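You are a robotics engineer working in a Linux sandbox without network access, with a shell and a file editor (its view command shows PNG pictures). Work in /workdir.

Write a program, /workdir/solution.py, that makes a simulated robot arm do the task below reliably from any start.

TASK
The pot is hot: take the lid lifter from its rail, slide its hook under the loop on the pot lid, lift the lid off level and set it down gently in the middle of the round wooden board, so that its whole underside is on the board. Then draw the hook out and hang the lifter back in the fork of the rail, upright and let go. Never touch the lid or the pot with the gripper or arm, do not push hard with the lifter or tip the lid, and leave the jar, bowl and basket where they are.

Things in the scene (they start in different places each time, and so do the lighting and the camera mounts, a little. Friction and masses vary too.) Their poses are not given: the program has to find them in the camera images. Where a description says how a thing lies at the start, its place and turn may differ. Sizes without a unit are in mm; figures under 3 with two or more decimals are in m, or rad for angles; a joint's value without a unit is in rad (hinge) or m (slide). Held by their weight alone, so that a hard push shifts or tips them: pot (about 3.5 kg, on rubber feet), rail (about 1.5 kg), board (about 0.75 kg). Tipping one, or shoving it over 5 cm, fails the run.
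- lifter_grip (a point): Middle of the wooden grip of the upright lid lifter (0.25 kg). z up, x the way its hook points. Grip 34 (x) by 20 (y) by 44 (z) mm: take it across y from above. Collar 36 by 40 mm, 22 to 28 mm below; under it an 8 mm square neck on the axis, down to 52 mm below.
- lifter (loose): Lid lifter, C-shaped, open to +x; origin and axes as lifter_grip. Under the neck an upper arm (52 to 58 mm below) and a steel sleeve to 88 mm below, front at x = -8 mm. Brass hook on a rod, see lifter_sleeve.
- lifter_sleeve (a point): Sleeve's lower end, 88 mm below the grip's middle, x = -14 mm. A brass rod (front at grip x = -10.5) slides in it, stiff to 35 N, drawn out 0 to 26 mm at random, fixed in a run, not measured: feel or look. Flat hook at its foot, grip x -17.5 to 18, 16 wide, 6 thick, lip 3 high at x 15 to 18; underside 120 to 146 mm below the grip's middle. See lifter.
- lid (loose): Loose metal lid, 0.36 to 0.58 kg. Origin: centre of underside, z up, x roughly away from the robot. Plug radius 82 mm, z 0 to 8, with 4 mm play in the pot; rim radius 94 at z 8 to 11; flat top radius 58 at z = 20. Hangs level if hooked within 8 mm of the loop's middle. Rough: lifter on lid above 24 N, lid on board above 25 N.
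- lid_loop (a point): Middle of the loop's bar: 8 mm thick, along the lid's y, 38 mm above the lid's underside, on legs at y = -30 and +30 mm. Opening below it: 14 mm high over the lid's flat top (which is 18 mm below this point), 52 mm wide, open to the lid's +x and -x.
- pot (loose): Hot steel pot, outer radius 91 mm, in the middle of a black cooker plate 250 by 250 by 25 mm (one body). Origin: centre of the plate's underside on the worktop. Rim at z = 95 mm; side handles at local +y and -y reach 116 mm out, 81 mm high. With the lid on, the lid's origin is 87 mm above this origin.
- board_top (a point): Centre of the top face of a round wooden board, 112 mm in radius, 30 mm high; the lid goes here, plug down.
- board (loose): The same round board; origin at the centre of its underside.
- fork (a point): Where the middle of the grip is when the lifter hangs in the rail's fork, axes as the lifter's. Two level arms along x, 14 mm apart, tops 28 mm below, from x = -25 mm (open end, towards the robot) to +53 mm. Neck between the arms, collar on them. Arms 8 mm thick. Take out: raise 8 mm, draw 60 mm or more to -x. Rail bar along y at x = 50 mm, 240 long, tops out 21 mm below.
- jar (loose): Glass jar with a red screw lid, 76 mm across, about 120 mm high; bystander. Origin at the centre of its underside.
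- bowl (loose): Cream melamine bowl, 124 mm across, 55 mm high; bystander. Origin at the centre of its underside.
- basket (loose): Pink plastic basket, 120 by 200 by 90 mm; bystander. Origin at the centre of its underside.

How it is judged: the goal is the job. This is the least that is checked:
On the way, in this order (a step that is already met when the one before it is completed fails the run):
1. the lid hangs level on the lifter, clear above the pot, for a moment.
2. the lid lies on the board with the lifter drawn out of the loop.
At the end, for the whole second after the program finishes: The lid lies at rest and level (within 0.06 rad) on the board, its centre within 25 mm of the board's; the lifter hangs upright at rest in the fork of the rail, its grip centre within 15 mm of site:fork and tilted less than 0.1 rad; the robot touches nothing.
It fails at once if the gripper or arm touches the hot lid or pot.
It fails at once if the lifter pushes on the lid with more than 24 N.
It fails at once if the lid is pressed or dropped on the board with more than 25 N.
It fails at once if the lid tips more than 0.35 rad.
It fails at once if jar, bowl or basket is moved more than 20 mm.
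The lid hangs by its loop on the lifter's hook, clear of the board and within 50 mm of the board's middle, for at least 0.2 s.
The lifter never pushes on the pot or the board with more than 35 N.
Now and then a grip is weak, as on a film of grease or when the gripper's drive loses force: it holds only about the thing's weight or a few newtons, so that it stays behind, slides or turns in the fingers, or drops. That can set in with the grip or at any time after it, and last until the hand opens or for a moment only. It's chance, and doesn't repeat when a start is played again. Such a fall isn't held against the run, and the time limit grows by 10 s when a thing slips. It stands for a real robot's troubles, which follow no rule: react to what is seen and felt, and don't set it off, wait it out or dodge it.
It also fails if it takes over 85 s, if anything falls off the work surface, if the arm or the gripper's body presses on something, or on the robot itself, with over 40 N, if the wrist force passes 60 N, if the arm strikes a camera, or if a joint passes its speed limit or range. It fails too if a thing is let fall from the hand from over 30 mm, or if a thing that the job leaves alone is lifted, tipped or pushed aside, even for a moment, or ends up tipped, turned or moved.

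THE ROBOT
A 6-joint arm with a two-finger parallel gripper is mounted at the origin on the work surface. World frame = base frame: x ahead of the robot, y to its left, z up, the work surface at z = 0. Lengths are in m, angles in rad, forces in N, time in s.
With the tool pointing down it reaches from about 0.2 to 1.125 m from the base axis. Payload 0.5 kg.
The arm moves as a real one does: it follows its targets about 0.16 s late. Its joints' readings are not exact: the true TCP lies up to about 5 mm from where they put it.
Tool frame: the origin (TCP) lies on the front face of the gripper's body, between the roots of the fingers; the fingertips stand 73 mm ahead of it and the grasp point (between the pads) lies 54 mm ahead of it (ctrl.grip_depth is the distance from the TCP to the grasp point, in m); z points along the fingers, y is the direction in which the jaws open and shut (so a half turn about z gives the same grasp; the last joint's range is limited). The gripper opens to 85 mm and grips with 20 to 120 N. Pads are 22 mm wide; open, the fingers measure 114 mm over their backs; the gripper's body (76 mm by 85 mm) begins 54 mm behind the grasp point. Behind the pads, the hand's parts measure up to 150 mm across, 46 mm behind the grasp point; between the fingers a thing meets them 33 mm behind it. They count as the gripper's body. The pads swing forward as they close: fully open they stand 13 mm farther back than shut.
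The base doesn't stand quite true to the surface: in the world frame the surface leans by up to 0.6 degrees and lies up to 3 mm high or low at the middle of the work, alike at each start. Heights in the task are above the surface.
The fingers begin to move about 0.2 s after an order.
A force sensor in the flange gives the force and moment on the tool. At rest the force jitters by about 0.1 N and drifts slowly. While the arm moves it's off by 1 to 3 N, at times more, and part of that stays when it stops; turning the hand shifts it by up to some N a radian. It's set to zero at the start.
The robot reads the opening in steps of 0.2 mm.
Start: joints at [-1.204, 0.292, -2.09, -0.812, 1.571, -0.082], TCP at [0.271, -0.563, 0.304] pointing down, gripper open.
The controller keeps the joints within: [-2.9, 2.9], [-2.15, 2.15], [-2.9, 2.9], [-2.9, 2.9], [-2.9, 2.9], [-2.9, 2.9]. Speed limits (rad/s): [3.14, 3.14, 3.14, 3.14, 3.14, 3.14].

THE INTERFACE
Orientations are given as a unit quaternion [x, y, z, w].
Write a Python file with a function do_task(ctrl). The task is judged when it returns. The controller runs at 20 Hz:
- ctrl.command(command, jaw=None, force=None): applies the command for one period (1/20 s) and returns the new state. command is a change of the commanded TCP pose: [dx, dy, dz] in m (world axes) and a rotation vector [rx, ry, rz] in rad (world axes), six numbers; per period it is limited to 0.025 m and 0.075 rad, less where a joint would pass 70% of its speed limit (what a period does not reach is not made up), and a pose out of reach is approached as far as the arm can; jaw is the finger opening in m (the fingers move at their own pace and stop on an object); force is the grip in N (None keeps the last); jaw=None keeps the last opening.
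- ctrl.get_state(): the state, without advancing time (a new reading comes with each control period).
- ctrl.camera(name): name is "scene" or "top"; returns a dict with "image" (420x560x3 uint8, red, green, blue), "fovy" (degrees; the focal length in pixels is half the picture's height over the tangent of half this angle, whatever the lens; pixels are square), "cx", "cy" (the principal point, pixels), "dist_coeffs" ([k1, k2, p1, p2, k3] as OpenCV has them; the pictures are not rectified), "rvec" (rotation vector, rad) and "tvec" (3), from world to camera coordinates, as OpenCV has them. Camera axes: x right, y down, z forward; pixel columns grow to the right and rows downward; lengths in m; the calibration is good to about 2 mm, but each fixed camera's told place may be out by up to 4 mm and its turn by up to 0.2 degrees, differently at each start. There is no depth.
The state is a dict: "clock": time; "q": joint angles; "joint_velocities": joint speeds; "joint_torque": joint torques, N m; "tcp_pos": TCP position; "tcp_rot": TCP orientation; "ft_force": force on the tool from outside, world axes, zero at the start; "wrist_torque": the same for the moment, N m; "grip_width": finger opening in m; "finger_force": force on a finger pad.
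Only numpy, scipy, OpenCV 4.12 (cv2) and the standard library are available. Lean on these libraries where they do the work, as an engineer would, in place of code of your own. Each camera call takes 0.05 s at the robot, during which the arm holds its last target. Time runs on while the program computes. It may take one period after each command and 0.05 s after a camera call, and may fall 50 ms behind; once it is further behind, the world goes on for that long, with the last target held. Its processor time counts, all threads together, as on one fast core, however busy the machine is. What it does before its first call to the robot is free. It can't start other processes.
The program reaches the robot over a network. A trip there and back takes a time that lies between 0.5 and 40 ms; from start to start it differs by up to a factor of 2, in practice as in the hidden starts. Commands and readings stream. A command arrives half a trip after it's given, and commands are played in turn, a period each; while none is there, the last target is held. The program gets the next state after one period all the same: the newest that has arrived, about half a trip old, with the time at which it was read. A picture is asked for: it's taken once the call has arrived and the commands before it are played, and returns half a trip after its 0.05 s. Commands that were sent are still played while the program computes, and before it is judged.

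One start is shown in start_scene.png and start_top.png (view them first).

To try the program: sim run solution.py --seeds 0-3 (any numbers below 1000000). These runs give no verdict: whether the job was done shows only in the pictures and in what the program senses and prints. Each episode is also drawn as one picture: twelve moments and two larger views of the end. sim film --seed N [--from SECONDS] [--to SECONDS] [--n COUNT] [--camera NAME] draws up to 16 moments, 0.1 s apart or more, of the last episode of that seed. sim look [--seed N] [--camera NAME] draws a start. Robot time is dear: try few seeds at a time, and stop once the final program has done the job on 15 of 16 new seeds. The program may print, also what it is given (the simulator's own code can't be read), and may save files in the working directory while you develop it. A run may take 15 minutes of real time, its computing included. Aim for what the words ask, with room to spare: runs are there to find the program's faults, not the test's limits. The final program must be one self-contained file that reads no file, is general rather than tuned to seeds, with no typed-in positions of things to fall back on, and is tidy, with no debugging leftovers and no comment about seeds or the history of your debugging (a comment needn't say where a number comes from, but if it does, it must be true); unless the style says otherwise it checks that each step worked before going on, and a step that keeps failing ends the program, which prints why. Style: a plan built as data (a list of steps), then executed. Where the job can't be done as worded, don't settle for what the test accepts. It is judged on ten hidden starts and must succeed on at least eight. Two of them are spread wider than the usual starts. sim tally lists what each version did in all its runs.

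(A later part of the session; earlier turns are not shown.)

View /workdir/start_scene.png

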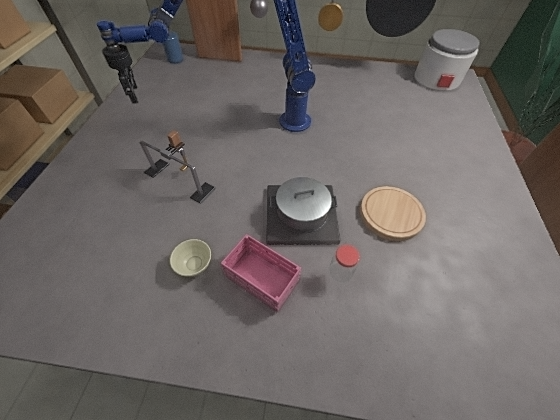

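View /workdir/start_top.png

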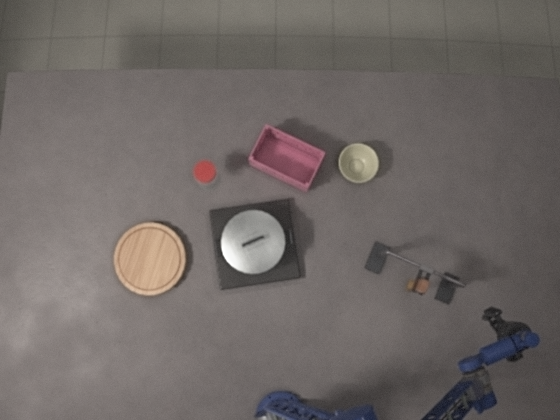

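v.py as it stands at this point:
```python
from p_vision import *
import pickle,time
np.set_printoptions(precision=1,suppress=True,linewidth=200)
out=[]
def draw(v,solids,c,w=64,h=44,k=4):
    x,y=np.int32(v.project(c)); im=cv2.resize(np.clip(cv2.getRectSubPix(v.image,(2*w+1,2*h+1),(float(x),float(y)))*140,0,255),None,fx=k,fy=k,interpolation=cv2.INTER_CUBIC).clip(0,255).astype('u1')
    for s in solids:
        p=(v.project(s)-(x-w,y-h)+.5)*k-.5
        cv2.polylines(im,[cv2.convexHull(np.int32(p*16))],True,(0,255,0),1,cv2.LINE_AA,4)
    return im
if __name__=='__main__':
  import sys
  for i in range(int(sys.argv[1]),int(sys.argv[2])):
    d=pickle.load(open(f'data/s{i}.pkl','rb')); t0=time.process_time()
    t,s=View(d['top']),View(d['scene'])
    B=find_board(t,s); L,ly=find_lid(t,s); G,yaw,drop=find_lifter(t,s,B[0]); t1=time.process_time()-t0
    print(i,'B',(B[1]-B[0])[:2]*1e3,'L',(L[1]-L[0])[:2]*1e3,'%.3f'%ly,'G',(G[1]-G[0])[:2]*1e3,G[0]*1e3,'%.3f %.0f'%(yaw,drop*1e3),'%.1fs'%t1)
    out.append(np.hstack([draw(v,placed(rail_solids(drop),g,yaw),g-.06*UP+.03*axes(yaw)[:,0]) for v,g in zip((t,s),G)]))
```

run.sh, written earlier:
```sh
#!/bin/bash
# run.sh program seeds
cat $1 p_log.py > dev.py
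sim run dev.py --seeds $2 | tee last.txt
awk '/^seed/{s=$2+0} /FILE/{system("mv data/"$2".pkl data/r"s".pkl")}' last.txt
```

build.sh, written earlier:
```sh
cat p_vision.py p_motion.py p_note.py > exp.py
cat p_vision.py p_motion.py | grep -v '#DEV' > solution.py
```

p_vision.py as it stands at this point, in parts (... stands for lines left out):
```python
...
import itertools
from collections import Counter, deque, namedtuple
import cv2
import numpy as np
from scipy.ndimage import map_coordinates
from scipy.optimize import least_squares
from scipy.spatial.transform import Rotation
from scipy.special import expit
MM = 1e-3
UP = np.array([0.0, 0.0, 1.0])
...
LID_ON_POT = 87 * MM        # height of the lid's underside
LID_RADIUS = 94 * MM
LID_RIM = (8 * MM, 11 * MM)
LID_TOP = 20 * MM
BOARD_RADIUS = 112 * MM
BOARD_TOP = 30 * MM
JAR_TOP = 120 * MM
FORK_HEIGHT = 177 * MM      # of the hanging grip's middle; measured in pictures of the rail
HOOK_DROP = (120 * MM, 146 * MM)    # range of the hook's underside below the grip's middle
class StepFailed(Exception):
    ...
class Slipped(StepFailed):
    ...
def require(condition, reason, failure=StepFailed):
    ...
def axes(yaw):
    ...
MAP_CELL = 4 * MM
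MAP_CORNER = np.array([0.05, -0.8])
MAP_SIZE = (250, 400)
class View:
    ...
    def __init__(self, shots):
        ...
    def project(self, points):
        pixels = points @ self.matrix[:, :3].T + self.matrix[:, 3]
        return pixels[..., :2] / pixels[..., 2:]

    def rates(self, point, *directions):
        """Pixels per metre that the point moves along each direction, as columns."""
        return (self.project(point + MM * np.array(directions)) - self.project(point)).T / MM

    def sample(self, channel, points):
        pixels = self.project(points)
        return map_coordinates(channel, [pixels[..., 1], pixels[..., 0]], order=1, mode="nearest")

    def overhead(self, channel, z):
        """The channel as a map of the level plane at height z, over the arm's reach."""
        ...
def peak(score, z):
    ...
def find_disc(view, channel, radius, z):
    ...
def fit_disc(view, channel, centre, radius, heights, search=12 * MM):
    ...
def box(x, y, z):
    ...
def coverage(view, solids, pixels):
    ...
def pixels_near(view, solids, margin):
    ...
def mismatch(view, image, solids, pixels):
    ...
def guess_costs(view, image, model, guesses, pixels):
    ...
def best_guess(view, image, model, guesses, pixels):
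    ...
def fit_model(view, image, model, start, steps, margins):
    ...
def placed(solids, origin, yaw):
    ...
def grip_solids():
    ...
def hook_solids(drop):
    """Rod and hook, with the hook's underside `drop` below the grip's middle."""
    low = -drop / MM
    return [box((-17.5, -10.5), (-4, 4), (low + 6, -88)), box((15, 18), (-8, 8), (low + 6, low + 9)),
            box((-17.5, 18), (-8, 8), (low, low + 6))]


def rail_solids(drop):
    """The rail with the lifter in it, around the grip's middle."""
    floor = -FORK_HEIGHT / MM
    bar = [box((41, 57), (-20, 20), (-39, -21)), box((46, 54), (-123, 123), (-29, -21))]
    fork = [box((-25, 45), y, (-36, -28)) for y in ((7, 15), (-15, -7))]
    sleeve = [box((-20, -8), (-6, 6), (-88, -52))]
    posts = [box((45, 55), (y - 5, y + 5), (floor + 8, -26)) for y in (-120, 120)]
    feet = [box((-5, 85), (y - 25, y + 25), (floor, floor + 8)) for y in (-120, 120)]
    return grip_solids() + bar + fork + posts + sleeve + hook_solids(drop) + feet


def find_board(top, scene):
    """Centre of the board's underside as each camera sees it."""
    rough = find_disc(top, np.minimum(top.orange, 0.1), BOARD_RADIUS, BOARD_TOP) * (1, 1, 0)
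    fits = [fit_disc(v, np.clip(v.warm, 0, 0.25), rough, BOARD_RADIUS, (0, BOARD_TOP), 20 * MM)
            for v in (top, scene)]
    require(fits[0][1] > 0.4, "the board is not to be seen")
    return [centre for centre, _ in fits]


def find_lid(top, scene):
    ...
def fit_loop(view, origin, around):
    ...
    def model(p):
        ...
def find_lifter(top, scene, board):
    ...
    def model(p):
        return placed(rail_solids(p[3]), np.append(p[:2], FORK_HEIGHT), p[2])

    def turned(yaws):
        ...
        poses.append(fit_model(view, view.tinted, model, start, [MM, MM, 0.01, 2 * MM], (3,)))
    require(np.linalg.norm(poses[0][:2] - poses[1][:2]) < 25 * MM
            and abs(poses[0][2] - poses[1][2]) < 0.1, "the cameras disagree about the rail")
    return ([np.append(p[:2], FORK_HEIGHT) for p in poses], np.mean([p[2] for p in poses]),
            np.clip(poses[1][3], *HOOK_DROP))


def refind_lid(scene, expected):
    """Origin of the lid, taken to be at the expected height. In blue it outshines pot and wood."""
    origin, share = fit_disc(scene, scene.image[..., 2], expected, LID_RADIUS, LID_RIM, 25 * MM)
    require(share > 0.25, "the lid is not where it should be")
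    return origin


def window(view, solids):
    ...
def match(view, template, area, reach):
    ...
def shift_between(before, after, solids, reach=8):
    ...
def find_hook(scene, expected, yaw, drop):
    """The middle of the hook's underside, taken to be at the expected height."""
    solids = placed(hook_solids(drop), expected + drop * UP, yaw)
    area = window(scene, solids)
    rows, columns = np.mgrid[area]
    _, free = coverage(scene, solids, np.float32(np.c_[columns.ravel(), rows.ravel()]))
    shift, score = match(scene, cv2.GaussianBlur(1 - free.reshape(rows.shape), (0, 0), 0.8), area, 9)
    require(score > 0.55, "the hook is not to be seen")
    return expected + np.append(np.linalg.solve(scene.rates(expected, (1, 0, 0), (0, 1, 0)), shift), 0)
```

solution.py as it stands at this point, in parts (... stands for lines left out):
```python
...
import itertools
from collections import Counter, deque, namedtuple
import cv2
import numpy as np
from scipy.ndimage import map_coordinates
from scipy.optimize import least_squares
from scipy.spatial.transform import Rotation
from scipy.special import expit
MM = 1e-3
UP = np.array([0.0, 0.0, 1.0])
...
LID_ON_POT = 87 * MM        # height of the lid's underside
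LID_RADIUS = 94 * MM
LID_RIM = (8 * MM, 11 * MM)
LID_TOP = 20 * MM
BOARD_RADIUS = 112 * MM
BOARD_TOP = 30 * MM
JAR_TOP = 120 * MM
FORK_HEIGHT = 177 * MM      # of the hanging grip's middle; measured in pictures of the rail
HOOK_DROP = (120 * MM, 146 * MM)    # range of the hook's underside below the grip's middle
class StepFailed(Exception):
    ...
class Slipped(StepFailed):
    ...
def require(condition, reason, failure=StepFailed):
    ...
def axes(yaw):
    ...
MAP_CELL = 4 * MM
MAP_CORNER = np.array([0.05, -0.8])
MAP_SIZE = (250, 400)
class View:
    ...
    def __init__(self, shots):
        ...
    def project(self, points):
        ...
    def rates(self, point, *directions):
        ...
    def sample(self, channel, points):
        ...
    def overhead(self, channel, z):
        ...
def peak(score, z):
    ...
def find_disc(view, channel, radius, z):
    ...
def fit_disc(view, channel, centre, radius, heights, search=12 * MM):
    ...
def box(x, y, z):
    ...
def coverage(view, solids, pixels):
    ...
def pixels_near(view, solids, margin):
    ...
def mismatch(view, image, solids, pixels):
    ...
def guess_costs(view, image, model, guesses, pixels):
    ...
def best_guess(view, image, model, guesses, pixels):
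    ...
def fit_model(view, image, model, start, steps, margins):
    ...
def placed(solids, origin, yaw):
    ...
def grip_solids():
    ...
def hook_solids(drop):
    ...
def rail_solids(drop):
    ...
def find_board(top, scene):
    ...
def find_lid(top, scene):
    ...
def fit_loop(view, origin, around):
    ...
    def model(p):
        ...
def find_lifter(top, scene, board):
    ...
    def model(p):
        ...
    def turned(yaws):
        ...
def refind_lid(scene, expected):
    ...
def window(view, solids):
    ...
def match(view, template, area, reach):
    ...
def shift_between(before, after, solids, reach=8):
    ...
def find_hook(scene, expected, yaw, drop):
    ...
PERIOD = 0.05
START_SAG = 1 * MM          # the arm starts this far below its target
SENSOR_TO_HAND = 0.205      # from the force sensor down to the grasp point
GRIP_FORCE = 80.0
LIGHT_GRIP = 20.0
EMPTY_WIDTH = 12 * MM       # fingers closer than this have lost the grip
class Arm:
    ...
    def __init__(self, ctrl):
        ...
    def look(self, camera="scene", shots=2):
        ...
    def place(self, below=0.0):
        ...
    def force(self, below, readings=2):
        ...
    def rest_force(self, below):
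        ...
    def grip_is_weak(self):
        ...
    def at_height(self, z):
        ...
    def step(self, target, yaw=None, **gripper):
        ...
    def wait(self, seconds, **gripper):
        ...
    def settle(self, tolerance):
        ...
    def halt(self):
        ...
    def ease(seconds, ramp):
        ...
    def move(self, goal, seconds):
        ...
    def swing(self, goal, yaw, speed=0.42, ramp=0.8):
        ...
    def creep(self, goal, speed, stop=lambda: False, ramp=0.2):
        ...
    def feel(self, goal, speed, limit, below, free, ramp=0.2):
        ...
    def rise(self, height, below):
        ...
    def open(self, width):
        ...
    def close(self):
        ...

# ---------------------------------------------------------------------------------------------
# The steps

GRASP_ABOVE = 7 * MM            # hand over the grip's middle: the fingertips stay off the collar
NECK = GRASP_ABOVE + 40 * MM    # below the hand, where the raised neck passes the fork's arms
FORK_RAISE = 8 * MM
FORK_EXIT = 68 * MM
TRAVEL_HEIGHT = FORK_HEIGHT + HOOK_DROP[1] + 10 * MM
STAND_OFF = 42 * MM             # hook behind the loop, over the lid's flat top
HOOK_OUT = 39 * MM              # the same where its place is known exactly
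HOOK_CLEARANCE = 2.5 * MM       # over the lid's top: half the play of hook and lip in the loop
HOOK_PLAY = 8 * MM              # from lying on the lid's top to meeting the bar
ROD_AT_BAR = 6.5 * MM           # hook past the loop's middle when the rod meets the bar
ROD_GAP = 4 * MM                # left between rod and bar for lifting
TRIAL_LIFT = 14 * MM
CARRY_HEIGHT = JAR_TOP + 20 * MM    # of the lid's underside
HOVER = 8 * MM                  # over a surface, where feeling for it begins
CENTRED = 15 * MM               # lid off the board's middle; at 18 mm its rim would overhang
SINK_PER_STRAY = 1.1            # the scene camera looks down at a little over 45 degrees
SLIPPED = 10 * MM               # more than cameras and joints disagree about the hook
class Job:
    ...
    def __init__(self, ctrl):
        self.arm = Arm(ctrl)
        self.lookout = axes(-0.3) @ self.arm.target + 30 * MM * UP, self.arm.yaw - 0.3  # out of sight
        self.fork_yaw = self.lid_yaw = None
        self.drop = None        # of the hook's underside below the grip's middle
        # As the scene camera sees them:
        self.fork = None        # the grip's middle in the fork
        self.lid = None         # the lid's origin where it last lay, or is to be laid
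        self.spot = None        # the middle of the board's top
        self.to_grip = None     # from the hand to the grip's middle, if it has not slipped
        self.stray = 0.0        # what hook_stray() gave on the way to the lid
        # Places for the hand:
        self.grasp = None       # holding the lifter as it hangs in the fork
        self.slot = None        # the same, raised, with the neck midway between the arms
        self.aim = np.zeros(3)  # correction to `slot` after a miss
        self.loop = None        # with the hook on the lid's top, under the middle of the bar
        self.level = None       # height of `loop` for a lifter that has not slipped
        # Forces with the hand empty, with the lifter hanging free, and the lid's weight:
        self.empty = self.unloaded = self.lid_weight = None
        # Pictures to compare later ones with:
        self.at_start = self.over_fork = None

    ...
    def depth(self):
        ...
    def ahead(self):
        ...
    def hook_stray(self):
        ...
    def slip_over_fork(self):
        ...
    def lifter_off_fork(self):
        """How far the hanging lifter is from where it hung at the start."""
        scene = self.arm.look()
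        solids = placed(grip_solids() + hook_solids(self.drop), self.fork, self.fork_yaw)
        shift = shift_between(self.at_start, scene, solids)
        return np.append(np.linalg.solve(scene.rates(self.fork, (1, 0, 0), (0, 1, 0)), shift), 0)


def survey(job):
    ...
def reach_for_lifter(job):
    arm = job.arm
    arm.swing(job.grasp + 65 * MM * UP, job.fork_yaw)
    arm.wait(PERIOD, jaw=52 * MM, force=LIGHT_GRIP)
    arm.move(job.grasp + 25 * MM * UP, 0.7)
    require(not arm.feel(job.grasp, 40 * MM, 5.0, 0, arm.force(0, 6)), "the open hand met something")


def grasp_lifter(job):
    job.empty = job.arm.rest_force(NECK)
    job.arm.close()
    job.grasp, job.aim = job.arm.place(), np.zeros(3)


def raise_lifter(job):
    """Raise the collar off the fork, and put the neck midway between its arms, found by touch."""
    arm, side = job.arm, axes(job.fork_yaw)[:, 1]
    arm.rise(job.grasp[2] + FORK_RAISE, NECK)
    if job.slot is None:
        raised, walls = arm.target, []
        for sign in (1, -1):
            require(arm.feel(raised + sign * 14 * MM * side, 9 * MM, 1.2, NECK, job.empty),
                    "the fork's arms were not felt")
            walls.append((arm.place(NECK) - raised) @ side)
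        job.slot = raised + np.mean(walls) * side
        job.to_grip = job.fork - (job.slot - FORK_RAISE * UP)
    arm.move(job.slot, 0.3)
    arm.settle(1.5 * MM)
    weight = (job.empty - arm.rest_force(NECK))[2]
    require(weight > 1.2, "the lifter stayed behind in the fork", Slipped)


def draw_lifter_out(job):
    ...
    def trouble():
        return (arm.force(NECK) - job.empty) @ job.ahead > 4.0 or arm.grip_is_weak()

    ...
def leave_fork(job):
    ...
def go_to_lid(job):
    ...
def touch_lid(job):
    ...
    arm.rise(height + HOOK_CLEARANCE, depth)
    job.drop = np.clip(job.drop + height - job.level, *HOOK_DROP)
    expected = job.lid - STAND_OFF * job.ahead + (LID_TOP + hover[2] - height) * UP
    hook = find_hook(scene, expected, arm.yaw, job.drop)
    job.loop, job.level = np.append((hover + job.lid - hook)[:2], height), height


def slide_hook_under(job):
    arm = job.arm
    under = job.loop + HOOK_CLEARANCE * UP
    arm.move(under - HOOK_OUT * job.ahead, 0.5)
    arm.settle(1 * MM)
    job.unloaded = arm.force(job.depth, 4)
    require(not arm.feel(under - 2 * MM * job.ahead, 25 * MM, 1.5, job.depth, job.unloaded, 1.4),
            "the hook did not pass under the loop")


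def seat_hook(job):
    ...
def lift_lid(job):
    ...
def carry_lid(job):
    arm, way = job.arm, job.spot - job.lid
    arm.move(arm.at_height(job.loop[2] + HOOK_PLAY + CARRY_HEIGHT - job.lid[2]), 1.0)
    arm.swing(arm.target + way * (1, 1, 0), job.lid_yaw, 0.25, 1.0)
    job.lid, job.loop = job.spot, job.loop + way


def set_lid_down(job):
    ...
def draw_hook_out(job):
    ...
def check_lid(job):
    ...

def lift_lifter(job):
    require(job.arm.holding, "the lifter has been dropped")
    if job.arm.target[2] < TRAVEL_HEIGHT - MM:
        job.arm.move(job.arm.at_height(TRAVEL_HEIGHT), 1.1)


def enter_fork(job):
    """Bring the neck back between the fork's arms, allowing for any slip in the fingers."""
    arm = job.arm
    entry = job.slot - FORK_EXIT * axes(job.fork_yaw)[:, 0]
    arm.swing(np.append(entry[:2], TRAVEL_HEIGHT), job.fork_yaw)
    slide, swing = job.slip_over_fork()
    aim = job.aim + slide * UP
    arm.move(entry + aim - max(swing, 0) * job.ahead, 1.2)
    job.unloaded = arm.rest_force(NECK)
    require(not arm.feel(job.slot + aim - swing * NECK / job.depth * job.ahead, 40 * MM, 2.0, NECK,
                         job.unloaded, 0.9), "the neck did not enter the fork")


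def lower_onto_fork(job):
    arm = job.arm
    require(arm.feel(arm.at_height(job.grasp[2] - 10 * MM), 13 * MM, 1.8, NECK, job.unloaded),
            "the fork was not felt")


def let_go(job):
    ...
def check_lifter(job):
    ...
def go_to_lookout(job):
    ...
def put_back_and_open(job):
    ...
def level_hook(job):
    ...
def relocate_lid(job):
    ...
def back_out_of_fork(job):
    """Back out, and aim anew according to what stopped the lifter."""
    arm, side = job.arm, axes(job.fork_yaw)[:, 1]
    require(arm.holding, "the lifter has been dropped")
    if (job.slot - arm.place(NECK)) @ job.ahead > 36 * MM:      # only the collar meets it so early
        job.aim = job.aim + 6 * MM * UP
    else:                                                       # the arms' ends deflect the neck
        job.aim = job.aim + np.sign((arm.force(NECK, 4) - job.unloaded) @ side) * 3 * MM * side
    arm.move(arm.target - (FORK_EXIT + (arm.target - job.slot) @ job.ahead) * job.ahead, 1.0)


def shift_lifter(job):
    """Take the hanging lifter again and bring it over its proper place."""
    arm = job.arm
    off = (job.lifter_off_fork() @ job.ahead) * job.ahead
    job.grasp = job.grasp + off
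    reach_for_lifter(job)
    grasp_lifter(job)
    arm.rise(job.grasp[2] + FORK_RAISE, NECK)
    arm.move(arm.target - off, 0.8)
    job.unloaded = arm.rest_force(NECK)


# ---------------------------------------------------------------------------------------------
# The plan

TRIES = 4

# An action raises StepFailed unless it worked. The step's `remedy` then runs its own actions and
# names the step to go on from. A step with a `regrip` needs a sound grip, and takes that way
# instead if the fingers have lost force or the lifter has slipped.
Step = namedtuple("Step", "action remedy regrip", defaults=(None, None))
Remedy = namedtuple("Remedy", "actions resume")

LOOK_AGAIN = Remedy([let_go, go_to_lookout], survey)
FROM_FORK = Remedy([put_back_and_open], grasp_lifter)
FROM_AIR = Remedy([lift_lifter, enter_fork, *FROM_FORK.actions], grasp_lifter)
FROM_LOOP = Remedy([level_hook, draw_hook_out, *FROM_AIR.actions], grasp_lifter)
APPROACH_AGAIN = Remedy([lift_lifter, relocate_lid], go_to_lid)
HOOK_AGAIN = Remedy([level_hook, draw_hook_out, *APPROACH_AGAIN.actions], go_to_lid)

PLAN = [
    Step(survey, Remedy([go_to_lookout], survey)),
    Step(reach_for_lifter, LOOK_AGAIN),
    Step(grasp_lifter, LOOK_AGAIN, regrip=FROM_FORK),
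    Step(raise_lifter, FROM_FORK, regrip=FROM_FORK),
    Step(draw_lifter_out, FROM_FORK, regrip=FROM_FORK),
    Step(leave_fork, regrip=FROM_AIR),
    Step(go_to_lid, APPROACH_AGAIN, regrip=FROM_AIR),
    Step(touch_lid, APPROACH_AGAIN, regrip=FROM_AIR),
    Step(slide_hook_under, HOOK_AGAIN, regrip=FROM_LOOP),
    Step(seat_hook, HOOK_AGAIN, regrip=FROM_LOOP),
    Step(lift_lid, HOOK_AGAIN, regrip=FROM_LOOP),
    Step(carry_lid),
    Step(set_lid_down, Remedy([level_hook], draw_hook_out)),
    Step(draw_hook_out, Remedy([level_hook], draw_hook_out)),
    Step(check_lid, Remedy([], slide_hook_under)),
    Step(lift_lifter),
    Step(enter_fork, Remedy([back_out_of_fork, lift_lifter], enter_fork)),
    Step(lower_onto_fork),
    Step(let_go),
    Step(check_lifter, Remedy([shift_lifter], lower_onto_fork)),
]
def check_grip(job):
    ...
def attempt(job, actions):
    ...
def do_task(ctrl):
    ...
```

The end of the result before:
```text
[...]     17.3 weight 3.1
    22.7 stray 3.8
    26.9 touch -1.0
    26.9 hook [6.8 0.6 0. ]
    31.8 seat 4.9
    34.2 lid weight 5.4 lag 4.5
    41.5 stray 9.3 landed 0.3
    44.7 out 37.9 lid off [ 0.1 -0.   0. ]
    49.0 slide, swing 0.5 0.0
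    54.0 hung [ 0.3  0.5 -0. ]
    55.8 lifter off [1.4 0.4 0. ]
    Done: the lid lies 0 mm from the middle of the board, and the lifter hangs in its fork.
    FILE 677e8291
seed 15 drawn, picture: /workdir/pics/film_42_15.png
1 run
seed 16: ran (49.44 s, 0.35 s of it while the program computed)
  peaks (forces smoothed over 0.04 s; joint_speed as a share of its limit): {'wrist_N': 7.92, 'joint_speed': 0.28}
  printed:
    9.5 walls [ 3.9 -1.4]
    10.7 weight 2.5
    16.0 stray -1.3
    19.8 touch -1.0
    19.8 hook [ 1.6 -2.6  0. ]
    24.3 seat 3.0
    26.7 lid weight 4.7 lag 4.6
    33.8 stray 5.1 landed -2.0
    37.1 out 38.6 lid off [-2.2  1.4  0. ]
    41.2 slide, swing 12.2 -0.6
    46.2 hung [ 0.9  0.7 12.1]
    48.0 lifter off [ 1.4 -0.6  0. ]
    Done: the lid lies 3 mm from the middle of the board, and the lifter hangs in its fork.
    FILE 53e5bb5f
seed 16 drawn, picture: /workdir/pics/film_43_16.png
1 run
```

```bash
cd /workdir; python3 - <<'E'
s=open('p_motion.py').read()
def rep(a,b):
    global s
    assert s.count(a)==1,(s.count(a),a); s=s.replace(a,b)
def between(a,b,new):
    global s
    i=s.index(a); j=s.index(b,i) if b else len(s); s=s[:i]+new+s[j:]
rep("job.lid, job.loop = job.spot, job.loop + way","job.lid, job.loop, job.level = job.spot, job.loop + way, job.level + way[2]")
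between('def enter_fork','def lower_onto','''def go_to_fork(job):
    entry = job.slot - FORK_EXIT * axes(job.fork_yaw)[:, 0]
    job.arm.swing(np.append(entry[:2], TRAVEL_HEIGHT), job.fork_yaw)
    job.slip = job.slip_over_fork()
    note(job, "slide, swing", job.slip / MM)  #DEV


def enter_fork(job):
    """Bring the neck back between the fork's arms, allowing for any slip in the fingers."""
    arm, (slide, swing) = job.arm, job.slip
    slot = job.slot + job.aim + slide * UP
    arm.move(slot - (FORK_EXIT + max(swing, 0)) * job.ahead, 1.2)
    job.unloaded = arm.rest_force(NECK)
    require(not arm.feel(slot - swing * NECK / job.depth * job.ahead, 35 * MM, 1.5, NECK,
                         job.unloaded, 0.8), "the neck did not enter the fork")


''')
rep("        # Places for the hand:","        self.slip = None        # what slip_over_fork() gave on the way back\n        # Places for the hand:")
rep("[lift_lifter, enter_fork, *FROM","[lift_lifter, go_to_fork, enter_fork, *FROM")
rep("    Step(enter_fork, Remedy([back_out_of_fork, lift_lifter], enter_fork)),","    Step(go_to_fork, Remedy([lift_lifter], go_to_fork)),\n    Step(enter_fork, Remedy([back_out_of_fork, lift_lifter], go_to_fork)),")
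open('p_motion.py','w').write(s)
E
sh build.sh
cat > p_inj.py <<'E'

_attempt=attempt; _seen=Counter()
def attempt(job,actions):
    n=actions[0].__name__ if actions else ''; _seen[n]+=1; first=_seen[n]==1
    if first and MODE==1:
        if n=='enter_fork': job.slot=job.slot+5*MM*axes(job.fork_yaw)[:,1]
        if n=='check_lid': job.spot=job.spot+[.012,.014,0]
    if first and MODE==2:
        if n=='grasp_lifter': job.arm.move(job.arm.target+.05*UP,.8)
        if n=='slide_hook_under': job.loop=job.loop+7*MM*UP
        if n=='carry_lid': return StepFailed('end of test')
    return _attempt(job,actions)
E
for m in "1 13" "2 9"; do set -- $m; (cat exp.py; echo "MODE=$1"; cat p_inj.py) > expf.py; ./run.sh expf.py $2; done
```

```text
seed 13: ran (84.38 s, 0.44 s of it while the program computed)
  peaks (forces smoothed over 0.04 s; joint_speed as a share of its limit): {'wrist_N': 8.15, 'joint_speed': 0.21}
  printed:
    8.9 walls [ 3.4 -2.3]
    10.1 weight 2.8
    15.7 stray 1.4
    19.6 touch -0.0
    19.6 hook [ 2.  -0.5  0. ]
    23.9 seat 1.5
    26.3 lid weight 5.5 lag 4.6
    33.8 stray 10.2 landed 0.3
    37.0 out 37.7 lid off [0.3 0.7 0. ]
    37.0 s: check_lid failed: the lid is not in the middle of the board.
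    42.4 seat 4.4
    44.8 lid weight 5.1 lag -3.2
    50.7 stray 11.7 landed 0.2
    53.9 out 39.2 lid off [ 0.4 -0.8  0. ]
    58.4 slide, swing [ 0.6 -0.2]
    61.8 s: enter_fork failed: the neck did not enter the fork.
    64.7 slide, swing [-0.   0.7]
    68.4 s: enter_fork failed: the neck did not enter the fork.
    71.6 slide, swing [0.1 0.4]
    75.4 s: enter_fork failed: the neck did not enter the fork.
    78.8 slide, swing [0.3 0.6]
    82.8 s: enter_fork failed: the neck did not enter the fork.
    Giving up at enter_fork, for the reason above.
    FILE 1a32a5ec
seed 13 drawn, picture: /workdir/pics/film_44_13.png
1 run
seed 9: ran (74.41 s, 0.72 s of it while the program computed)
  peaks (forces smoothed over 0.04 s; joint_speed as a share of its limit): {'wrist_N': 8.84, 'joint_speed': 0.21}
  printed:
    9.3 s: grasp_lifter failed: the fingers missed the grip.
    27.8 walls [ 4.3 -1. ]
    29.0 weight 3.0
    32.3 s: check_grip failed: the fingers have lost force.
    33.2 slide, swing [ 0.3 -0.5]
    42.9 weight 2.9
    48.6 stray -0.4
    52.1 touch 0.8
    52.1 hook [0.5 1.  0. ]
    54.5 s: slide_hook_under failed: the hook did not pass under the loop.
    60.2 out 39.7 lid off [ 81.7 411.7  57. ]
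    62.5 stray -0.4
    66.1 touch 0.0
    66.1 hook [1.1 1.  0. ]
    70.6 seat 3.3
    73.0 lid weight 4.3 lag 3.1
    Giving up at carry_lid, for the reason above.
    FILE d6569f8b
seed 9 drawn, picture: /workdir/pics/film_45_9.png
1 run
```

```bash
cd /workdir; python3 - <<'E'
import pickle,numpy as np
from scipy.spatial.transform import Rotation
np.set_printoptions(precision=1,suppress=True)
log,_=pickle.load(open('data/r13.pkl','rb'))
ref=[s for s in log if s['clock']>10.0][0];R=Rotation.from_quat(ref['tcp_rot']).as_matrix()*[1,-1,-1]
M0=[s for s in log if s['clock']>60][0]['wrist_torque']
for s in log:
    t=s['clock']
    if any(a-.2<t<a+.45 for a in(61.8,68.4,75.4,82.8)):
        M=(s['wrist_torque']-M0)/.252
        print('%.2f'%t,(s['tcp_pos']-ref['tcp_pos'])@R*1e3,np.array([-M[1],M[0],s['ft_force'][2]])@R)
log,_=pickle.load(open('data/r9.pkl','rb'))
print([(round(s['clock'],1),round(s['finger_force'])) for s in log if 25<s['clock']<42][::6])
E
```

```text
61.62 [-31.6   5.6   0.1] [ 0.  -0.  -2.1]
61.67 [-29.9   5.6   0.1] [ 0.  0. -2.]
61.72 [-28.2   5.5   0.1] [ 0.1  0.  -2.8]
61.77 [-27.    5.6  -0.4] [-3.  -0.2 -2. ]
61.82 [-26.    5.8  -1. ] [-3.5 -0.1 -1.9]
61.87 [-24.4   5.8  -1.3] [-3.2  0.2 -2.4]
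61.92 [-22.6   5.8  -1.1] [-2.4  0.1 -3. ]
61.97 [-21.1   5.7  -0.9] [-2.2  0.1 -2.5]
62.02 [-20.1   5.6  -0.6] [-2.3  0.1 -2.2]
62.07 [-19.6   5.6  -0.5] [-2.5  0.  -2.5]
62.12 [-19.4   5.6  -0.4] [-2.6 -0.  -3.1]
62.17 [-19.4   5.6  -0.4] [-2.7 -0.  -3. ]
62.22 [-19.4   5.7  -0.4] [-2.5  0.  -2.9]
68.25 [-21.9   8.6  -0.6] [ 0.  -0.  -1.9]
68.30 [-20.1   8.6  -0.5] [ 0.  -0.  -1.8]
68.35 [-19.    8.6  -1.1] [-2.9 -0.1 -1.6]
68.40 [-17.9   8.8  -1.7] [-3.5 -0.  -2. ]
68.45 [-16.4   8.8  -1.8] [-3.1  0.1 -1.5]
68.50 [-14.6   8.7  -1.7] [-2.5  0.2 -3.3]
68.55 [-13.    8.7  -1.5] [-2.3  0.1 -3. ]
68.60 [-12.    8.6  -1.2] [-2.3  0.  -3.5]
68.65 [-11.5   8.6  -1.1] [-2.4  0.1 -3. ]
68.70 [-11.4   8.6  -1.1] [-2.5 -0.1 -3.5]
68.75 [-11.4   8.6  -1.1] [-2.7 -0.  -3.3]
68.80 [-11.3   8.6  -1.1] [-2.6 -0.1 -3.6]
68.85 [-11.3   8.6  -1. ] [-2.6  0.1 -3.2]
75.23 [-18.1  11.6  -0.5] [ 0. -0. -2.]
75.28 [-16.4  11.6  -0.5] [-0.  -0.1 -1.9]
75.33 [-14.6  11.6  -0.5] [ 0.1  0.  -2.5]
75.38 [-12.9  11.5  -0.5] [-0.  -0.  -2.3]
75.43 [-11.3  11.5  -0.6] [-3.7 -0.3 -0.4]
75.48 [-10.4  11.7  -1.4] [-3.2 -0.  -1.8]
75.53 [-9.2 11.8 -1.7] [-3.1  0.1 -1.9]
75.58 [-7.9 11.8 -1.6] [-2.3  0.2 -2.5]
75.63 [-6.9 11.7 -1.5] [-2.4  0.1 -2.7]
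75.68 [-6.4 11.7 -1.4] [-2.4  0.1 -2.4]
75.73 [-6.2 11.7 -1.2] [-2.6  0.1 -2.6]
75.78 [-6.  11.7 -1.1] [-2.6  0.1 -2.8]
75.83 [-5.9 11.7 -1.1] [-2.6  0.1 -2.8]
82.61 [-11.3  14.6  -0.2] [ 0.  -0.1 -2.4]
82.66 [-9.5 14.6 -0.2] [ 0.   0.  -2.1]
82.71 [-7.8 14.5 -0.2] [ 0.1 -0.  -1.8]
82.76 [-6.1 14.6 -0.2] [-1.6  0.4 -0.7]
82.81 [-5.4 14.7 -0.9] [-2.8 -0.1 -2. ]
82.86 [-4.7 14.7 -1.4] [-3.   0.1 -2.1]
82.91 [-3.7 14.7 -1.4] [-2.7  0.2 -2.8]
82.96 [-2.9 14.7 -1.3] [-2.5  0.1 -3.3]
83.01 [-2.3 14.7 -1.2] [-2.4  0.1 -3.1]
83.06 [-2.  14.6 -1.1] [-2.5  0.1 -2.9]
[(25.1, 79), (25.4, 79), (25.6, 78), (25.9, 78), (26.2, 78), (26.6, 78), (26.9, 78), (27.1, 78), (27.4, 78), (27.8, 78), (28.1, 78), (28.4, 78), (28.6, 78), (28.9, 78), (29.2, 78), (29.6, 78), (29.9, 78), (30.1, 78), (30.4, 78), (30.8, 78), (31.1, 78), (31.4, 38), (31.6, 38), (31.9, 38), (32.2, 38), (32.7, 38), (33.0, 38), (33.4, 38), (33.7, 38), (34.0, 38), (34.3, 38), (34.6, 38), (34.9, 38), (35.2, 38), (35.5, 38), (35.8, 38), (36.1, 38), (36.4, 38), (36.7, 38), (37.0, 38), (37.3, 38), (37.6, 38), (37.9, 38), (38.2, 38), (38.5, 38), (38.8, 38), (39.1, 0), (39.4, 0), (39.7, 0), (40.0, 0), (40.3, 0), (40.6, 20), (40.9, 79), (41.2, 79), (41.5, 79), (41.8, 78)]
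```

```bash
cd /workdir; cat > v10.py <<'E'
from v import *
import sys
def place(st,b=.047):
    R=Rotation.from_quat(st['tcp_rot']).as_matrix();return st['tcp_pos']+(.0539+b)*R[:,2]
for i in map(int,sys.argv[1:]):
    log,pics=pickle.load(open(f'data/r{i}.pkl','rb'))
    k=np.argmax([s['finger_force']>60 for s in log]);ref=log[k];side=-Rotation.from_quat(ref['tcp_rot']).as_matrix()[:,1];M0=log[k-30]['wrist_torque']
    y=np.array([(place(s)-place(ref))@side*1e3 for s in log[k+18:k+100]]);M=np.array([(s['wrist_torque']-M0)/.252 for s in log[k+18:k+100]]);F=np.c_[-M[:,1],M[:,0]]@side[:2]
    print(i,' '.join('%.1f/%.1f'%(a,b) for a,b in list(zip(y,F))[::2]))
    V=lambda c,T:View([p for t,n,p in pics if n==c and t==T])
    t,s=V('top',0),V('scene',0);B=find_board(t,s);G,yaw,drop=find_lifter(t,s,B[0])
    Ts=sorted({t for t,n,p in pics if n=='scene' and t>0});v=V('scene',[T for T in Ts if T>19][0])
    mod=lambda p:placed(rail_solids(drop)[3:5]+rail_solids(drop)[7:9]+rail_solids(drop)[-2:],np.append(p[:2],FORK_HEIGHT),p[2])
    a,b=[fit_model(w,w.light,mod,[*G[1][:2],yaw],[MM,MM,.01],(3,2)) for w in(s,v)]
    print('   rail moved',np.append((b-a)[:2],0)@axes(yaw)*1e3,(b-a)[2]*1e3)
E
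python3 v10.py 13 16 4 0 3 6 8 10 11
```

```text
13 1.5/-0.0 1.3/-0.0 0.9/-0.0 1.0/-0.1 1.8/0.0 2.7/0.0 3.4/-0.0 3.9/-2.1 3.9/-2.9 4.4/-2.4 4.5/-2.4 4.5/-2.4 4.5/-2.5 4.5/-2.4 4.5/-2.5 4.4/-1.4 4.1/0.0 2.6/-0.1 1.0/-0.0 -1.0/-0.1 -1.8/2.6 -2.4/2.4 -2.8/2.1 -2.8/2.2 -2.8/2.6 -2.8/2.2 -2.8/0.8 -2.5/-0.0 -1.8/-0.0 -1.2/-0.0 -0.7/-0.1 -0.2/-0.0 0.0/-0.1 0.2/0.0 0.5/0.0 0.9/-0.0 1.5/-0.0 2.3/-0.1 3.2/-1.9 3.1/-0.3 2.7/0.0
   rail moved [ 0.1 -0.4  0. ] 0.8966745936866971
16 2.9/0.1 2.1/0.1 1.5/0.1 1.5/0.0 2.0/0.1 2.3/0.0 2.6/0.0 3.0/-0.0 3.4/0.0 4.6/-2.3 4.6/-3.6 4.8/-3.7 4.9/-3.8 4.9/-3.8 4.9/-3.8 4.9/-4.3 5.3/-3.8 5.3/-3.3 5.3/-1.5 4.8/0.1 2.7/0.1 0.6/0.1 -0.8/2.3 -0.8/3.9 -0.8/3.9 -0.8/3.8 -0.8/3.9 -0.9/4.1 -1.5/3.4 -1.5/2.4 -1.5/0.8 -1.2/0.1 -0.5/0.1 0.1/0.0 0.7/0.1 0.9/0.0 1.1/0.0 1.7/0.1 2.5/0.0 3.6/0.1 3.6/0.1
   rail moved [0.4 0.3 0. ] -3.7749644638782334
4 2.9/-0.0 2.9/0.0 3.0/-0.0 3.0/-0.2 3.7/0.0 4.2/0.1 4.9/-0.0 5.7/-0.0 6.1/-2.0 6.1/-2.8 6.1/-3.0 6.1/-3.0 6.1/-3.0 6.1/-3.1 6.1/-3.2 6.1/-2.7 6.0/-1.2 5.6/-0.0 4.0/-0.0 2.1/0.0 0.3/0.0 -0.2/3.4 -0.1/4.0 -0.1/4.1 -0.2/4.2 -0.2/3.6 -0.2/4.3 -0.5/2.9 -0.5/1.8 -0.5/0.8 -0.4/0.3 -0.1/0.1 0.4/0.1 0.8/0.0 1.1/0.0 1.5/0.0 2.1/0.1 2.9/-0.1 4.0/-0.1 5.0/-0.0 5.5/-0.0
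   rail moved [ 0.1 -0.5  0. ] 2.1801980514434827
0 2.7/-0.1 3.6/-0.1 4.1/0.0 3.8/0.0 3.0/0.1 1.9/-0.0 1.4/-0.0 1.2/0.0 1.2/-0.0 1.4/0.0 1.4/0.1 1.4/0.0 1.4/-0.1 1.4/0.0 1.5/-0.0 1.3/-0.0 1.3/-0.0 1.5/-0.0 2.6/-0.1 4.4/0.0 5.9/-0.1 6.0/-2.2 6.2/-4.2 6.7/-3.5 6.8/-3.3 6.9/-2.9 6.8/-2.9 6.9/-4.1 7.0/-3.9 7.0/-3.3 6.9/-0.5 5.9/0.0 3.8/0.1 1.7/-0.0 0.8/3.1 0.5/4.2 0.2/3.4 0.1/3.4 0.2/3.9 -0.1/3.5 -0.2/2.4
   rail moved [0.  0.1 0. ] 0.46207320456744666
3 1.5/-0.1 1.9/-0.1 2.1/-0.1 1.8/-0.0 1.5/0.0 1.1/-0.1 1.0/-0.0 0.8/-0.0 0.8/0.0 0.9/-0.0 0.9/0.0 0.9/-0.0 1.0/-0.0 0.9/0.0 0.9/0.0 0.9/-0.0 1.4/0.0 2.3/-0.0 3.6/0.0 4.9/-0.0 6.0/-0.2 6.0/-2.7 6.1/-3.7 6.3/-3.5 6.4/-3.3 6.4/-3.4 6.5/-3.4 6.4/-3.5 6.4/-3.7 6.7/-3.2 6.8/-1.3 6.2/-0.0 4.6/-0.1 2.3/0.1 0.6/2.6 0.4/3.1 0.1/2.7 0.1/2.8 0.1/3.1 0.1/3.4 -0.4/3.0
   rail moved [-0.  -0.8  0. ] -0.9219261186859673
6 -0.4/3.2 -0.8/2.5 -0.8/3.3 -0.8/2.8 -0.8/2.2 -0.8/1.7 -0.7/0.8 -0.7/0.3 -0.7/0.1 -0.7/0.3 -0.7/0.2 -0.7/0.1 -0.6/-0.1 -0.4/-0.1 -0.5/-0.1 -0.5/-0.1 -0.4/-0.1 -0.4/-0.0 -0.4/0.0 -0.3/-0.1 1.0/-0.1 2.7/0.0 4.3/-0.0 5.4/-2.7 5.5/-3.2 6.1/-3.0 6.1/-3.2 6.1/-3.2 6.1/-3.3 6.2/-3.3 6.1/-3.3 6.1/-1.8 5.7/0.1 4.3/0.1 2.6/-0.1 0.8/-0.0 -0.1/3.1 -0.4/3.3 -0.7/3.1 -0.8/3.3 -0.8/3.5
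   rail moved [ 0.3 -1.8  0. ] 1.925844921590758
8 -0.8/3.0 -1.4/2.6 -1.2/-0.1 -0.6/-0.0 -0.1/-0.4 1.1/-0.1 1.6/-0.0 1.8/0.0 1.8/-0.1 1.8/-0.0 1.8/-0.0 1.8/0.0 1.8/-0.0 1.3/-0.1 1.2/0.1 1.3/-0.1 1.3/-0.2 1.9/-0.0 2.6/0.1 3.6/-0.0 4.9/-2.8 5.3/-2.5 6.0/-2.6 6.1/-2.5 6.1/-2.5 6.1/-2.5 6.1/-2.5 6.1/-2.1 6.1/-0.2 5.0/0.0 2.6/-0.1 0.9/-0.0 -0.1/2.5 -0.4/2.6 -0.8/2.2 -0.8/2.2 -0.8/2.5 -0.8/2.9 -0.8/1.5 -0.6/-0.2 0.5/-0.0
   rail moved [-0.3 -2.5  0. ] 4.961661564387751
10 -3.1/-0.0 -2.8/-0.0 -1.6/0.1 -1.1/-0.1 -0.1/0.1 0.3/0.1 0.5/0.1 0.6/0.0 0.5/0.1 0.4/-0.0 0.4/0.0 0.4/0.0 0.4/-0.0 0.4/-0.1 0.8/-0.0 1.2/0.0 1.6/0.1 2.0/0.0 2.6/-0.1 3.0/-3.3 3.5/-2.9 4.1/-2.9 4.1/-2.9 4.1/-2.9 4.2/-2.8 4.1/-2.8 4.1/-2.0 4.1/-0.2 2.5/-0.0 0.4/-0.1 -1.1/-0.1 -2.0/2.7 -2.3/3.0 -2.7/2.7 -2.7/2.9 -2.7/3.2 -2.8/2.7 -2.8/2.0 -2.6/-0.1 -1.5/0.1 -0.2/0.1
   rail moved [0.6 0.2 0. ] 0.915192441067348
11 -0.5/4.0 -2.1/2.1 -2.4/0.9 -1.9/0.0 -0.4/0.3 0.7/0.1 2.0/0.0 2.5/-0.1 2.5/-0.0 2.5/-0.0 2.4/0.0 2.3/-0.1 2.3/0.0 1.8/0.1 1.7/0.0 1.7/0.0 1.7/-0.1 1.7/0.1 1.7/-0.1 3.3/0.1 3.8/-3.1 4.7/-2.6 5.8/-2.4 6.0/-2.4 6.0/-2.3 6.0/-2.3 6.0/-2.4 6.0/-0.9 5.3/0.0 3.3/-0.0 2.0/0.0 0.9/0.1 -0.1/1.7 -0.3/2.9 -1.2/2.5 -1.3/2.7 -1.3/2.7 -1.3/1.8 -1.3/0.3 -0.9/-0.0 -0.5/0.0
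   rail moved [-0.3 -3.2  0. ] 6.538674643047027
```

```bash
cd /workdir; python3 - <<'E'
s=open('p_motion.py').read()
def rep(a,b):
    global s
    assert s.count(a)==1,(s.count(a),a); s=s.replace(a,b)
def between(a,b,new):
    global s
    i=s.index(a); j=s.index(b,i) if b else len(s); s=s[:i]+new+s[j:]
between("        raised, walls = arm.target","    arm.move(job.slot, 0.3)",'''        raised = arm.target
        require(arm.feel(raised + 14 * MM * side, 9 * MM, 1.2, NECK, job.empty),
                "the fork's arm was not felt")
        arm.wait(0.25)      # the rail slides easily, so it ends up wherever the neck stops
        job.slot = raised + ((arm.place(NECK) - raised) @ side - NECK_PLAY) * side
        job.grasp = job.slot - FORK_RAISE * UP
        job.to_grip = job.fork - job.grasp
        note(job, "slot", (job.slot - raised) @ side / MM)  #DEV
''')
rep("FORK_EXIT = 68 * MM\n","FORK_EXIT = 68 * MM\nNECK_PLAY = 3 * MM              # to either side\n")
rep("@ job.ahead > 4.0 or","@ job.ahead > 1.8 or")
between("    if (job.slot - arm.place(NECK))","    arm.move(arm.target - (FORK_EXIT",'''    if (job.slot - arm.place(NECK)) @ job.ahead > 33 * MM:      # only the collar meets it so early
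        job.aim = job.aim + 6 * MM * UP
    else:                                                       # try one side, then the other
        across = job.aim @ side
        job.aim = job.aim + (-2 * across if abs(across) > MM else NECK_PLAY) * side
''')
rep('''def shift_lifter''','''def relocate_fork(job):
    """A miss pushes the rail along: follow it."""
    job.arm.wait(0.3)
    now, then = (fit_rail(view, job.fork + job.rail_moved, job.fork_yaw)
                 for view in (job.arm.look(), job.over_fork[0]))
    change = now - then - job.rail_moved
    note(job, "rail", change / MM)  #DEV
    job.slot, job.grasp, job.rail_moved = job.slot + change, job.grasp + change, now - then


def shift_lifter''')
rep("[back_out_of_fork, lift_lifter]","[back_out_of_fork, lift_lifter, relocate_fork]")
rep("        self.spot = None ","        self.rail_moved = np.zeros(3)   # by missing the fork\n        self.spot = None ")
rep('''        """How far the hanging lifter is from where it hung at the start."""''','''        """How far the hanging lifter is from where it hung in the rail at the start."""''')
rep('''        return np.append(np.linalg.solve(scene.rates(self.fork, (1, 0, 0), (0, 1, 0)), shift), 0)''','''        return scene.level_shift(self.fork, shift) - self.rail_moved''')
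open('p_motion.py','w').write(s)
s=open('p_vision.py').read()
rep('''    def sample(self''','''    def level_shift(self, point, pixels):
        """The level move of the point that shifts it by so many pixels."""
        return np.append(np.linalg.solve(self.rates(point, (1, 0, 0), (0, 1, 0)), pixels), 0)

    def sample(self''')
rep("expected + np.append(np.linalg.solve(scene.rates(expected, (1, 0, 0), (0, 1, 0)), shift), 0)","expected + scene.level_shift(expected, shift)")
between('def rail_solids','def find_board','''def rail_solids():
    """The rail around the hanging grip's middle. Feet and posts are sized from pictures."""
    floor = -FORK_HEIGHT / MM
    bar = [box((41, 57), (-20, 20), (-39, -21)), box((46, 54), (-123, 123), (-29, -21))]
    fork = [box((-25, 45), y, (-36, -28)) for y in ((7, 15), (-15, -7))]
    posts = [box((45, 55), (y - 5, y + 5), (floor + 8, -26)) for y in (-120, 120)]
    feet = [box((-5, 85), (y - 25, y + 25), (floor, floor + 8)) for y in (-120, 120)]
    return bar + fork + posts + feet


def hung_solids(drop):
    """The rail with the lifter in it, from the top down."""
    rail, sleeve = rail_solids(), box((-20, -8), (-6, 6), (-88, -52))
    return grip_solids() + rail[:-2] + [sleeve] + hook_solids(drop) + rail[-2:]


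''')
rep("placed(rail_solids(p[3])","placed(hung_solids(p[3])")
rep('''def refind_lid''','''def fit_rail(view, fork, yaw):
    """Place of the empty fork, starting from where it is thought to be."""
    pose = fit_model(view, view.light, lambda p: placed(rail_solids(), np.append(p[:2], fork[2]), p[2]),
                     [*fork[:2], yaw], [MM, MM, 0.01], (6, 4, 3))
    return np.append(pose[:2], fork[2])


def refind_lid''')
open('p_vision.py','w').write(s)
s=open('p_inj.py').read()
s=s.replace("job.slot+5*MM","job.slot+4.5*MM").replace("        if n=='check_lid': job.spot=job.spot+[.012,.014,0]\n","")
open('p_inj.py','w').write(s)
E
sh build.sh; (cat exp.py; echo "MODE=1"; cat p_inj.py) > expf.py; ./run.sh expf.py 13
```

```text
seed 13: ran (63.29 s, 0.72 s of it while the program computed)
  peaks (forces smoothed over 0.04 s; joint_speed as a share of its limit): {'wrist_N': 7.72, 'joint_speed': 0.21}
  printed:
    8.2 slot 1.2
    9.4 weight 3.0
    14.9 stray 1.0
    18.5 touch -0.0
    18.5 hook [2.3 0.2 0. ]
    22.9 seat 1.5
    25.2 lid weight 5.2 lag 4.4
    32.8 stray 10.2 landed 0.3
    36.0 out 37.4 lid off [0.2 1.  0. ]
    40.4 slide, swing [ 0.6 -0.1]
    43.8 s: enter_fork failed: the neck did not enter the fork.
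    46.5 rail [ 5.4 -1.9  0. ]
    47.6 slide, swing [ 0.9 -0.5]
    51.0 s: enter_fork failed: the neck did not enter the fork.
    53.6 rail [ 5.1 -2.   0. ]
    54.8 slide, swing [ 0.9 -1.1]
    60.0 hung [ 2.  -0.1  0.2]
    61.9 lifter off [2.  0.6 0. ]
    Done: the lid lies 1 mm from the middle of the board, and the lifter hangs in its fork.
    FILE f06a06d4
seed 13 drawn, picture: /workdir/pics/film_46_13.png
1 run
```

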